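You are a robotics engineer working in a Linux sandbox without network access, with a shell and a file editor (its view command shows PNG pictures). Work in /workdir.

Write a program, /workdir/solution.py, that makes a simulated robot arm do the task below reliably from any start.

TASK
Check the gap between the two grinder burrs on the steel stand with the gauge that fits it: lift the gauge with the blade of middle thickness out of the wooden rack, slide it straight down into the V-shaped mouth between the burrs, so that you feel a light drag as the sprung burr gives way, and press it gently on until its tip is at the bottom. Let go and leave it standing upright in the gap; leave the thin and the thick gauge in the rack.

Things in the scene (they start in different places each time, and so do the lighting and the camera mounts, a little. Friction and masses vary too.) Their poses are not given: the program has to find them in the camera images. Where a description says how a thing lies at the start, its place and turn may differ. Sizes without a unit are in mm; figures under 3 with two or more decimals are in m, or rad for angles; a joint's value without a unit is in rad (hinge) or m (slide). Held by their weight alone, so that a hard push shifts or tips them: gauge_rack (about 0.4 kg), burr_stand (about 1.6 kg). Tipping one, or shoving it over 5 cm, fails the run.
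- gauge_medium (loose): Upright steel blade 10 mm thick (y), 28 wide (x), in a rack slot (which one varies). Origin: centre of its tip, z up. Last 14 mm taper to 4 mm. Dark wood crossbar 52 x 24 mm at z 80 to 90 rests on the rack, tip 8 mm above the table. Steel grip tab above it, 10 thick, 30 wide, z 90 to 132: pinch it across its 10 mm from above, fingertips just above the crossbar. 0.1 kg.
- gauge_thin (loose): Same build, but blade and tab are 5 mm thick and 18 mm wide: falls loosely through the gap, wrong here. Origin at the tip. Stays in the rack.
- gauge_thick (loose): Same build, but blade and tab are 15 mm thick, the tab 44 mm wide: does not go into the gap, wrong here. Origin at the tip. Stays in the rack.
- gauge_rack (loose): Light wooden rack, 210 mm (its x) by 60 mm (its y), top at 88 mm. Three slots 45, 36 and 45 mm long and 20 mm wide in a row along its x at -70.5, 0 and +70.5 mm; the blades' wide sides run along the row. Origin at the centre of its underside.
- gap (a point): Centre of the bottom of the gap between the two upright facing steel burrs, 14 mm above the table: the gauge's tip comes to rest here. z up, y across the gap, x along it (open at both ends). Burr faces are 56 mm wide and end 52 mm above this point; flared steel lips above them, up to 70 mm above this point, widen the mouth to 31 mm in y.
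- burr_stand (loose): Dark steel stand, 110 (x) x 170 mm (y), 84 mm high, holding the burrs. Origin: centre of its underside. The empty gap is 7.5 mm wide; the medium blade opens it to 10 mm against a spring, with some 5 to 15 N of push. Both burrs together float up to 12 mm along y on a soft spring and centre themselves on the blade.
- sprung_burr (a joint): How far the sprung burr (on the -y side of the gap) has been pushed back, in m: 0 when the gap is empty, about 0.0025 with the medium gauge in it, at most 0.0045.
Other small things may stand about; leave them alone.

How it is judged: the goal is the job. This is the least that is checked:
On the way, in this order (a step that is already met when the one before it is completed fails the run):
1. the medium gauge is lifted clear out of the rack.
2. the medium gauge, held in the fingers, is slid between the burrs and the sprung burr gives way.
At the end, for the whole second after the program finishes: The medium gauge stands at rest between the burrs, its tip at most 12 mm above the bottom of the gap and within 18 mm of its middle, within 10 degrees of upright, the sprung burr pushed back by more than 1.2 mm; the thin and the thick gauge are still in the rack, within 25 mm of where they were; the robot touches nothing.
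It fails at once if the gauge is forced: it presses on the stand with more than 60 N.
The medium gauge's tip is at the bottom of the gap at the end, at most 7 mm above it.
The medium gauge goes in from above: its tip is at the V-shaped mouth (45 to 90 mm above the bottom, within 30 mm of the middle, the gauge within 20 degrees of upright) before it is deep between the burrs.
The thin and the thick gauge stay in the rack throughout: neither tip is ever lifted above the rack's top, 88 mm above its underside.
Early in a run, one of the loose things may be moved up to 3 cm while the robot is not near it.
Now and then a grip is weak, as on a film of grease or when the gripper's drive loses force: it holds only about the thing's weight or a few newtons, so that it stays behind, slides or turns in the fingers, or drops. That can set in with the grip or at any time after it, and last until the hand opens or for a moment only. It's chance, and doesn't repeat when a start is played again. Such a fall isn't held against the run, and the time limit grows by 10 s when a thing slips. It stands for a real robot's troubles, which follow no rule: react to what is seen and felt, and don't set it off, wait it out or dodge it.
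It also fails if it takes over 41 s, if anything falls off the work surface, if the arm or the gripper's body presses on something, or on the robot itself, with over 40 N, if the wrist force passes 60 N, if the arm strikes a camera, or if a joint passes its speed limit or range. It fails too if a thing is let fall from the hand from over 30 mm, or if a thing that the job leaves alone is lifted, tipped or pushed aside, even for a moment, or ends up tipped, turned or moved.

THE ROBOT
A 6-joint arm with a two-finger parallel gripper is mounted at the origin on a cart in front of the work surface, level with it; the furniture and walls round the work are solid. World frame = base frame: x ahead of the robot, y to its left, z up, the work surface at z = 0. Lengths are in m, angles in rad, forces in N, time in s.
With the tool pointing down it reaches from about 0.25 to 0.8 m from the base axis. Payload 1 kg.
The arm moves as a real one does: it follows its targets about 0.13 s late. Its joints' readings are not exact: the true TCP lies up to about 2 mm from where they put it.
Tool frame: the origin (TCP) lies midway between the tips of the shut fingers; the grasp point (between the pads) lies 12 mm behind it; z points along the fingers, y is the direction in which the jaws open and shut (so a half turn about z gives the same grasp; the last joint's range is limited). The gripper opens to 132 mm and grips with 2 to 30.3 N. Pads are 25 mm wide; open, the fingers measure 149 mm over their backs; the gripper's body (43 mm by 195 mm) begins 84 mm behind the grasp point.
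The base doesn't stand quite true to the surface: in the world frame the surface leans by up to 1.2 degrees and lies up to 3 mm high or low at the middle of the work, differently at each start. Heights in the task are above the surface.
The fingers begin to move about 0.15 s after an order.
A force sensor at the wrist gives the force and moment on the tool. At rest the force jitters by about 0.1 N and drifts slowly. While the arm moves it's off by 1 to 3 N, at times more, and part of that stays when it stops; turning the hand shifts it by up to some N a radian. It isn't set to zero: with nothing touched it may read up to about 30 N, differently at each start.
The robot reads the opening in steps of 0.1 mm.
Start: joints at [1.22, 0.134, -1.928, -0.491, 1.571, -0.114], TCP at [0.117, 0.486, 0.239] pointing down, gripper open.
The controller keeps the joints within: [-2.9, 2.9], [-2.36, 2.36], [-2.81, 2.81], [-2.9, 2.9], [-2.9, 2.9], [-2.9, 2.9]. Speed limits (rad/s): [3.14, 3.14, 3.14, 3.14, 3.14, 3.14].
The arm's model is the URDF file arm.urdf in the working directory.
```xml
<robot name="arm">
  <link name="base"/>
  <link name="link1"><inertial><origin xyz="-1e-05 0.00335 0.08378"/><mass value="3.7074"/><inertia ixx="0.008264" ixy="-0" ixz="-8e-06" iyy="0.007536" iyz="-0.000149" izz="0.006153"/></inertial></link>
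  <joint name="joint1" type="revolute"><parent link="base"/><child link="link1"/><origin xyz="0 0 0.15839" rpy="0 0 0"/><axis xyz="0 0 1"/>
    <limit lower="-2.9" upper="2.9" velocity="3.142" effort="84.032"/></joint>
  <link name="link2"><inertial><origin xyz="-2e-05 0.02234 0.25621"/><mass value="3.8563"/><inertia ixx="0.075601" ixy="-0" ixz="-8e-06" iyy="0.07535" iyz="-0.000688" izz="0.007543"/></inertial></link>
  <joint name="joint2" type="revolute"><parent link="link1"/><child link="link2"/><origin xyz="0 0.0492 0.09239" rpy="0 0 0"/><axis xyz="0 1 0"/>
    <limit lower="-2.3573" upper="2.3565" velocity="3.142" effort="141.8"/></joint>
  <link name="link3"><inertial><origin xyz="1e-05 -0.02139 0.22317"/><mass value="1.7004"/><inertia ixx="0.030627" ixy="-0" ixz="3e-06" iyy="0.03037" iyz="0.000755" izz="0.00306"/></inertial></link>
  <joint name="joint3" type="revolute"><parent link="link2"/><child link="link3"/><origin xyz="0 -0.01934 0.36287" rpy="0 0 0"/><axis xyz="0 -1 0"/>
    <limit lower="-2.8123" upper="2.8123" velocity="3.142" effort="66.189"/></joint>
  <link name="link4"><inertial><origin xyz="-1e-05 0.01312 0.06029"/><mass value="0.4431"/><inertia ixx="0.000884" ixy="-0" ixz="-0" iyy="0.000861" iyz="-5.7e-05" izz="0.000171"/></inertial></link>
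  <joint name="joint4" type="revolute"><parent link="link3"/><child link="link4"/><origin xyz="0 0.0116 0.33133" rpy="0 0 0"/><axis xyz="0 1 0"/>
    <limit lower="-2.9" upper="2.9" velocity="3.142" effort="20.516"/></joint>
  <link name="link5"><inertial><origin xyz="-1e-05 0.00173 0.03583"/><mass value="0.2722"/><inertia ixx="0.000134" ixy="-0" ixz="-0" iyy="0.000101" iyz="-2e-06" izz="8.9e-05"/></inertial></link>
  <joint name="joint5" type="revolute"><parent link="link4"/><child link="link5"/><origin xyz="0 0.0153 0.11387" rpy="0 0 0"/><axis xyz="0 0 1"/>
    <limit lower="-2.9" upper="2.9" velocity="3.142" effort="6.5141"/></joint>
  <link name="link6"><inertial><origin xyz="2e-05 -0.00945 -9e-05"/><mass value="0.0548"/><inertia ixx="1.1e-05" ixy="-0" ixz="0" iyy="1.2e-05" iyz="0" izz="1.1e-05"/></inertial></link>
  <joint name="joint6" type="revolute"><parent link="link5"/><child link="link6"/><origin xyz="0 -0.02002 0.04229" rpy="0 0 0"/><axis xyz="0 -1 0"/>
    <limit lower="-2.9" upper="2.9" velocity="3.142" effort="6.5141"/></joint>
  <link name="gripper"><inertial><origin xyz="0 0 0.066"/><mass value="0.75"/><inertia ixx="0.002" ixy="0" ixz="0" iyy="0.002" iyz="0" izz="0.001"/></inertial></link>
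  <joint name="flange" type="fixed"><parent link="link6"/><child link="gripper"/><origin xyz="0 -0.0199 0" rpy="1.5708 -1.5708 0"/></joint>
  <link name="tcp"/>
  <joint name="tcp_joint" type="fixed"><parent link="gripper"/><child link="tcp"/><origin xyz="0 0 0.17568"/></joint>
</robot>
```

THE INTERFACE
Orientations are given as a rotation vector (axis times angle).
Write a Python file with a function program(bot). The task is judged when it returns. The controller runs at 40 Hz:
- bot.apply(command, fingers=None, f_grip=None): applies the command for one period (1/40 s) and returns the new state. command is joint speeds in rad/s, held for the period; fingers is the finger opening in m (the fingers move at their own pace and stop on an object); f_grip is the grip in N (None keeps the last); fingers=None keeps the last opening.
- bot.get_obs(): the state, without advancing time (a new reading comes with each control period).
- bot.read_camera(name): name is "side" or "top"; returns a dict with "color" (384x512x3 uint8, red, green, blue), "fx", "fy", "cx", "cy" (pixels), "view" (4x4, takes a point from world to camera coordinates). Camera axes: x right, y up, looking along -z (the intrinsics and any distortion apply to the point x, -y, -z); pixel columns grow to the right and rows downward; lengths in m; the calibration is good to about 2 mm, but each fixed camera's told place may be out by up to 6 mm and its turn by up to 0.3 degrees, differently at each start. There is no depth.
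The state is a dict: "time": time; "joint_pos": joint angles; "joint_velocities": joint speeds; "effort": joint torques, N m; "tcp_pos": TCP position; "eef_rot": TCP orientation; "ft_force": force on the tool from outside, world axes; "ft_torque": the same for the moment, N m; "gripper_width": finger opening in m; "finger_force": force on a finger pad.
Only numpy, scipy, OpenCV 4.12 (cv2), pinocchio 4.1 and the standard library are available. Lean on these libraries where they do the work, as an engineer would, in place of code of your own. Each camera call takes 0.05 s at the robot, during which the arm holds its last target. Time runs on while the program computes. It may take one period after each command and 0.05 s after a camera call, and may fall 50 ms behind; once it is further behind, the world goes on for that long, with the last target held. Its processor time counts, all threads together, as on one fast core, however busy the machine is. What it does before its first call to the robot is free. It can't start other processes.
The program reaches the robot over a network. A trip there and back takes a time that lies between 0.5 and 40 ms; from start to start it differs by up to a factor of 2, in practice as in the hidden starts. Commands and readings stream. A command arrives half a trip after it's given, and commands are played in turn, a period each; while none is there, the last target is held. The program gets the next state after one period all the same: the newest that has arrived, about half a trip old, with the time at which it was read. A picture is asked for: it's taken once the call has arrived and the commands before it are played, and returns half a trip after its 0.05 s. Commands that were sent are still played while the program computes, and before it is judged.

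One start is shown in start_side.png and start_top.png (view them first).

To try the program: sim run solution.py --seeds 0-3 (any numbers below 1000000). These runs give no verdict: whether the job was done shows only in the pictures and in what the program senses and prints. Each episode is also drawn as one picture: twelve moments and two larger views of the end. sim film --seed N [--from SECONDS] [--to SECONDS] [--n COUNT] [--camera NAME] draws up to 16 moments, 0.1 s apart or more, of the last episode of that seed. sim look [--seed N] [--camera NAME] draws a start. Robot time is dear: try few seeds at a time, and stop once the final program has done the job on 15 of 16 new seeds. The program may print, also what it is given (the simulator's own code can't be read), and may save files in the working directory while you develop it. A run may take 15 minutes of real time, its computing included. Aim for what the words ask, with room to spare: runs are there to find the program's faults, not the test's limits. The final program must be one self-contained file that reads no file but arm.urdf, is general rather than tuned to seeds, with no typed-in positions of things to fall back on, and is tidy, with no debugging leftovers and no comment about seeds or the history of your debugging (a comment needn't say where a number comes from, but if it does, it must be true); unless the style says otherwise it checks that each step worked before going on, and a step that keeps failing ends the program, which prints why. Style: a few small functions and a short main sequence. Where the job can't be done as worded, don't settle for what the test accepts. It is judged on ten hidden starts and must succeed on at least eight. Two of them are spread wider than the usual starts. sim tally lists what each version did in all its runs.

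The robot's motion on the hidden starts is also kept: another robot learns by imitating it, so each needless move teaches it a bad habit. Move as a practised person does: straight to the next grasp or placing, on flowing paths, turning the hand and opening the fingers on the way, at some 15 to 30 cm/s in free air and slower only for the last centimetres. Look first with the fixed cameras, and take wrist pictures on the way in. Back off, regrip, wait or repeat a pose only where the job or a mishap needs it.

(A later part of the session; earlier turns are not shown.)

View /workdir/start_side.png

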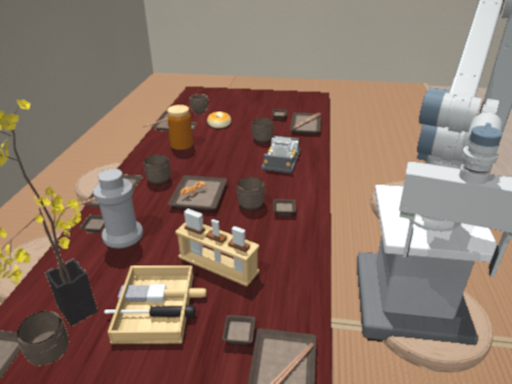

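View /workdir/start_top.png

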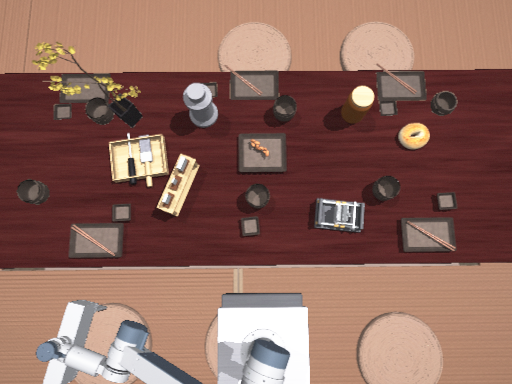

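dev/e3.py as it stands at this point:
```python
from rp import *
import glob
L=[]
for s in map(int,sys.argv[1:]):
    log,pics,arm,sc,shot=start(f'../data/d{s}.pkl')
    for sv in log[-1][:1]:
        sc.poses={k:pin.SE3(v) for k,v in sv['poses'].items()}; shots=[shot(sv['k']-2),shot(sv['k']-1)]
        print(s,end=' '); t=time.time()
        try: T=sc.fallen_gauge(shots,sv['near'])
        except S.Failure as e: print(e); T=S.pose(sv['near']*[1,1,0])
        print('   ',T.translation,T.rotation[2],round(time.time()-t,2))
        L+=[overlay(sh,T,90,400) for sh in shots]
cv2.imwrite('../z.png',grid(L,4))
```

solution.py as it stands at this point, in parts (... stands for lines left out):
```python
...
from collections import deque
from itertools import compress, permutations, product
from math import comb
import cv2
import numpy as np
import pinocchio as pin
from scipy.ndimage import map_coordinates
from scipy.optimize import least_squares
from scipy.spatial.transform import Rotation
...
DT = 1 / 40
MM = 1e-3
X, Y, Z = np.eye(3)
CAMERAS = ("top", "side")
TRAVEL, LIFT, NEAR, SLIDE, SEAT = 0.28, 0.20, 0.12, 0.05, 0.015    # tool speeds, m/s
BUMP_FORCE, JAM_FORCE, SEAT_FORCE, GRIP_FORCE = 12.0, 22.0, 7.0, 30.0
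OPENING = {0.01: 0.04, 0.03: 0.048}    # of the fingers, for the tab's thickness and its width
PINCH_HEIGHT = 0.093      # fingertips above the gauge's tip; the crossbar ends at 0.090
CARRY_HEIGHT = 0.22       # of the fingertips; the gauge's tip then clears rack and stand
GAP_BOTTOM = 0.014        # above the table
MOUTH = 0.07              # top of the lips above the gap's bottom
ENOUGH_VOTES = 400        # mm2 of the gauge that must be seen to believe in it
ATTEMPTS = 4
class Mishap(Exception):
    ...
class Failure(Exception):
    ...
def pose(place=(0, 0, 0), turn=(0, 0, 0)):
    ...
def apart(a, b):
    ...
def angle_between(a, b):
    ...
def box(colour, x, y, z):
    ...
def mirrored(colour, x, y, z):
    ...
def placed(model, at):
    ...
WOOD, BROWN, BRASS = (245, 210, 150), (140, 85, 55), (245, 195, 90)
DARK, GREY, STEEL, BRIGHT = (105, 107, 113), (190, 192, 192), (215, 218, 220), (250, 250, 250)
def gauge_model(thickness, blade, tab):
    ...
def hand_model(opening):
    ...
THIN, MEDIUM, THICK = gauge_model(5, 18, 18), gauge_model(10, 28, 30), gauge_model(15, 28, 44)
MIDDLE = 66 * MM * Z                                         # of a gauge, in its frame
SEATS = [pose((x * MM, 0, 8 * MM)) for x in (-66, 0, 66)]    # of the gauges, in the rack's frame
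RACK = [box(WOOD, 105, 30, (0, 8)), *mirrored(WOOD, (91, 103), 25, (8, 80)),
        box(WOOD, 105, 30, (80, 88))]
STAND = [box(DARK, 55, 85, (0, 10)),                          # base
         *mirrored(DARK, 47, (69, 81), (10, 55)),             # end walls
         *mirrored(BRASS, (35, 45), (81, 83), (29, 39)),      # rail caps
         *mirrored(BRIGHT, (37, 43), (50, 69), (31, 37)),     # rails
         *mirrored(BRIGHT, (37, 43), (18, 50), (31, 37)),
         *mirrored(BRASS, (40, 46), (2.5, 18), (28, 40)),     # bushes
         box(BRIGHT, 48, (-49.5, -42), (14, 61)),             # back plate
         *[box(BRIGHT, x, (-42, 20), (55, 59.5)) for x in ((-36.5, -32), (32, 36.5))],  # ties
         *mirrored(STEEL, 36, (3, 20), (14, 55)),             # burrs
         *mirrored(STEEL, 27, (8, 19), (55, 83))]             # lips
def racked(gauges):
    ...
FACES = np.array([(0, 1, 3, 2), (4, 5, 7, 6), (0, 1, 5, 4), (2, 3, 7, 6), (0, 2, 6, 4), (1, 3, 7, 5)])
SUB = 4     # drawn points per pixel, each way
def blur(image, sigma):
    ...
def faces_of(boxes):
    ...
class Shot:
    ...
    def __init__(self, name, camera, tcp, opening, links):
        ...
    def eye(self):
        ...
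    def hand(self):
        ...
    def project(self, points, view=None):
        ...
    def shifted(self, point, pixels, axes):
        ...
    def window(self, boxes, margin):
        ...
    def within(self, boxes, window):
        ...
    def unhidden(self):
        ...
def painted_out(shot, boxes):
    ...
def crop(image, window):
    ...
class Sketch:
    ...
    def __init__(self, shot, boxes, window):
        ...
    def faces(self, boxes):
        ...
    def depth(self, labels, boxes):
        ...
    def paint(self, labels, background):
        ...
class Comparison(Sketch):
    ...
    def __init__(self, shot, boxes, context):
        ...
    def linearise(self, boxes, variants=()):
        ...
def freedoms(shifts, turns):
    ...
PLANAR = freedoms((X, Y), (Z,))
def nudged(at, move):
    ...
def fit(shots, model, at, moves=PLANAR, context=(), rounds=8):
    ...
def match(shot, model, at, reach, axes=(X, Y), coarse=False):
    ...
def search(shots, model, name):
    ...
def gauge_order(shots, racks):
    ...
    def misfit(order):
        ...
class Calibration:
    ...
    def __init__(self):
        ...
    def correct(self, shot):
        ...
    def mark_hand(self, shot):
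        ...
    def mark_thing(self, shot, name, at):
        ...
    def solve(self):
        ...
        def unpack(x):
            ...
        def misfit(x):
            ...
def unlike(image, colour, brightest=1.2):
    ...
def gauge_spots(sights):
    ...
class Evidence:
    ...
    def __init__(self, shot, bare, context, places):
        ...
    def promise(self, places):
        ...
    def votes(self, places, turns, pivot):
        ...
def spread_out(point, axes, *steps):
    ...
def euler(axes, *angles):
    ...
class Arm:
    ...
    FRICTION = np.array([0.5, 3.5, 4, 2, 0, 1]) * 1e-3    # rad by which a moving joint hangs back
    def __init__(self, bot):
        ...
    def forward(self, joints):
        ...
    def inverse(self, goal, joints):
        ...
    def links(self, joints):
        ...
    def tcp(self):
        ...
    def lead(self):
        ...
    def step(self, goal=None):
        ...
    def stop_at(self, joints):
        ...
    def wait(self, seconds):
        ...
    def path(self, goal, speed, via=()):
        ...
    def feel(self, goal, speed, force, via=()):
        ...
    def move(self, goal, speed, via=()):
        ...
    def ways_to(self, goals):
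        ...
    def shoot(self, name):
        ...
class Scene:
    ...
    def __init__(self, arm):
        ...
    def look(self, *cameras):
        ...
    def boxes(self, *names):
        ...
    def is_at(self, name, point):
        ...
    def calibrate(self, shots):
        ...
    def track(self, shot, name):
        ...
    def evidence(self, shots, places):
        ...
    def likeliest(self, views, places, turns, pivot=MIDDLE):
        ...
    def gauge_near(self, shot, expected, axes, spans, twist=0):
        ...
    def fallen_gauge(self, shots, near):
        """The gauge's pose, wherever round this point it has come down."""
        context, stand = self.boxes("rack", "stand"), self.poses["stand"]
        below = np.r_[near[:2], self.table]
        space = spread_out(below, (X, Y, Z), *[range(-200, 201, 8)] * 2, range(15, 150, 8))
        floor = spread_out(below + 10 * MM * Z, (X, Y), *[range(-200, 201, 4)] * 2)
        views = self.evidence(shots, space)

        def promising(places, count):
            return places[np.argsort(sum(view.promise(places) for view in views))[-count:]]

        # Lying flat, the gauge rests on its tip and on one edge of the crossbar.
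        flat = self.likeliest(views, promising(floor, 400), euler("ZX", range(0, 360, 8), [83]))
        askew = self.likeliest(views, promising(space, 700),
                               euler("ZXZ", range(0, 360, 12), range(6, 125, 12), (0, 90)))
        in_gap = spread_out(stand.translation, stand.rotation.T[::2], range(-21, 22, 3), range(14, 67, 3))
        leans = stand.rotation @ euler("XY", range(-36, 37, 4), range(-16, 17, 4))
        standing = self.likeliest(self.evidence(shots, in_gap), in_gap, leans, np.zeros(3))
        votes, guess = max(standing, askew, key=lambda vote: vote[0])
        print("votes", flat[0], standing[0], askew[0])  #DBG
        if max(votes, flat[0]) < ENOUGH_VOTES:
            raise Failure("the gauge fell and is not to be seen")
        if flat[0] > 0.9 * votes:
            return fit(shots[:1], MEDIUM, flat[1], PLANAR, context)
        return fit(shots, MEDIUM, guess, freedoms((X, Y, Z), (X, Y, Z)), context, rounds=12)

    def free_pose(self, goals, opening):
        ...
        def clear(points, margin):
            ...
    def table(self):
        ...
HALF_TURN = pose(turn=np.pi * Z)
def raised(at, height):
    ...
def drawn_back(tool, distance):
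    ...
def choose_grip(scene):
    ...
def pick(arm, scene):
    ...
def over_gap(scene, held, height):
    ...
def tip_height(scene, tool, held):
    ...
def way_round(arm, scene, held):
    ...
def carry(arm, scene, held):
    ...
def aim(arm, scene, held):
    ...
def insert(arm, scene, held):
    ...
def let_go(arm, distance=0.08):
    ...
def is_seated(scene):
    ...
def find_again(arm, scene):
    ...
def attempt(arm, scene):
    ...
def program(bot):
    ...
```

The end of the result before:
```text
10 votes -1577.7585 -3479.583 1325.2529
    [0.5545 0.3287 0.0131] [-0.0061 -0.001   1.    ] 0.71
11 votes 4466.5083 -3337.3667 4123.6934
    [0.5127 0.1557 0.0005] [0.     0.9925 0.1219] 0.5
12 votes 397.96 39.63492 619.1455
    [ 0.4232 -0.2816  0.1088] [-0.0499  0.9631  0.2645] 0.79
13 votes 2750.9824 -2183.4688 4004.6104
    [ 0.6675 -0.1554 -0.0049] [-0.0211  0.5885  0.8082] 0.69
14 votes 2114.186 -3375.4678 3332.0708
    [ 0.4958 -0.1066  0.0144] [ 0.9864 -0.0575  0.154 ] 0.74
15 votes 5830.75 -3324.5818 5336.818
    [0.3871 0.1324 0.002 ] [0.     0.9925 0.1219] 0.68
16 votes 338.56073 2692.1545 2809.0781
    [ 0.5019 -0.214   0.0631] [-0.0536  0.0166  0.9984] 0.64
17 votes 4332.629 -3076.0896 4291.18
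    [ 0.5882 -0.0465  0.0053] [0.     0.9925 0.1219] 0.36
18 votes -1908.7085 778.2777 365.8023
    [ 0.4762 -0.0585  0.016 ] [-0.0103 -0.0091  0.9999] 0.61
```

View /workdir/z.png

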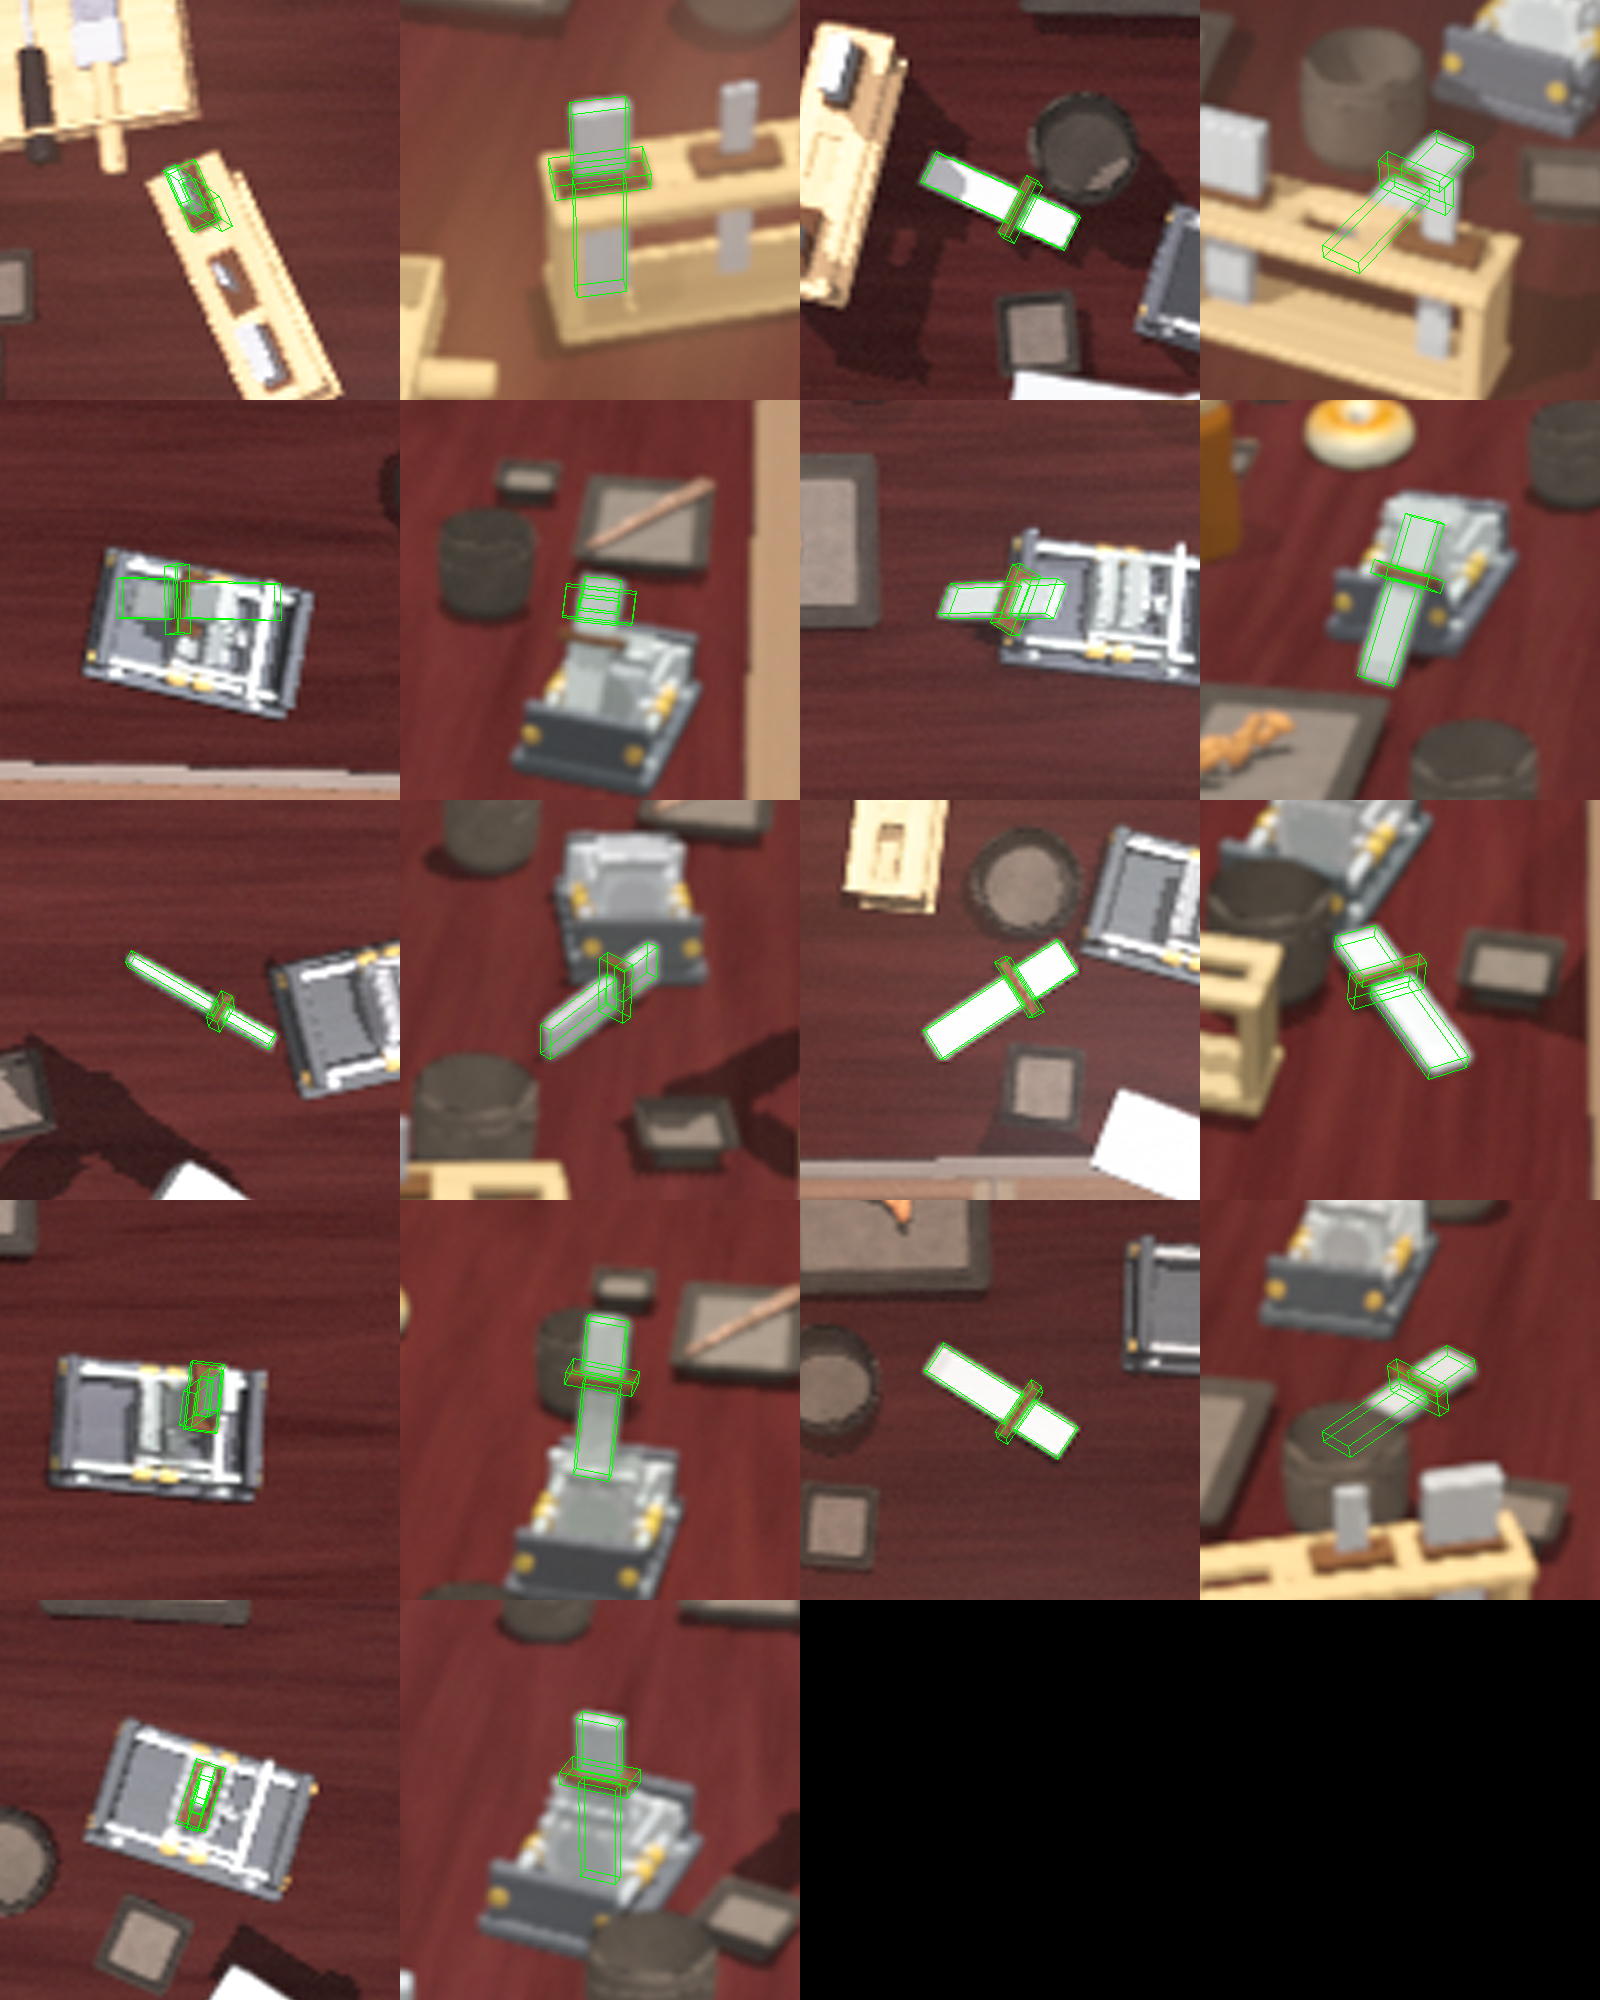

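```bash
cd /workdir/dev; sed -i 's/range(-36, 37, 4), range(-16, 17, 4))/range(-64, 65, 4), range(-16, 17, 8))/; s/in_gap = spread_out(stand.translation, stand.rotation.T\[::2\], range(-21, 22, 3), range(14, 67, 3))/in_gap = spread_out(stand.translation, stand.rotation.T, range(-21, 22, 3), (-6, 0, 6), range(14, 75, 3))/' ../solution.py; sed -i 's/        L+=\[overlay(sh,T,90,400) for sh in shots\]/        L+=[overlay(sh,T,70,450) for sh in shots]+[crop({"color":sh.image},sh.project(T.act(S.MIDDLE)),70,450)[0] for sh in shots]; d=sc.poses["stand"].actInv(T); print("   in stand",d.translation,d.rotation[:,2])/' e3.py; OMP_NUM_THREADS=1 python e3.py 12 16
```

View /workdir/z.png

```text
12 votes 397.96 121.16211 619.1455
    [ 0.4232 -0.2816  0.1088] [-0.0499  0.9631  0.2645] 0.55
   in stand [ 0.0247 -0.0437  0.1048] [-0.2186  0.9393  0.2645]
16 votes 338.56073 2727.6797 2809.0781
    [ 0.5019 -0.214   0.0631] [-0.0536  0.0166  0.9984] 0.54
   in stand [ 0.0091 -0.0186  0.0597] [-0.053   0.0185  0.9984]
```

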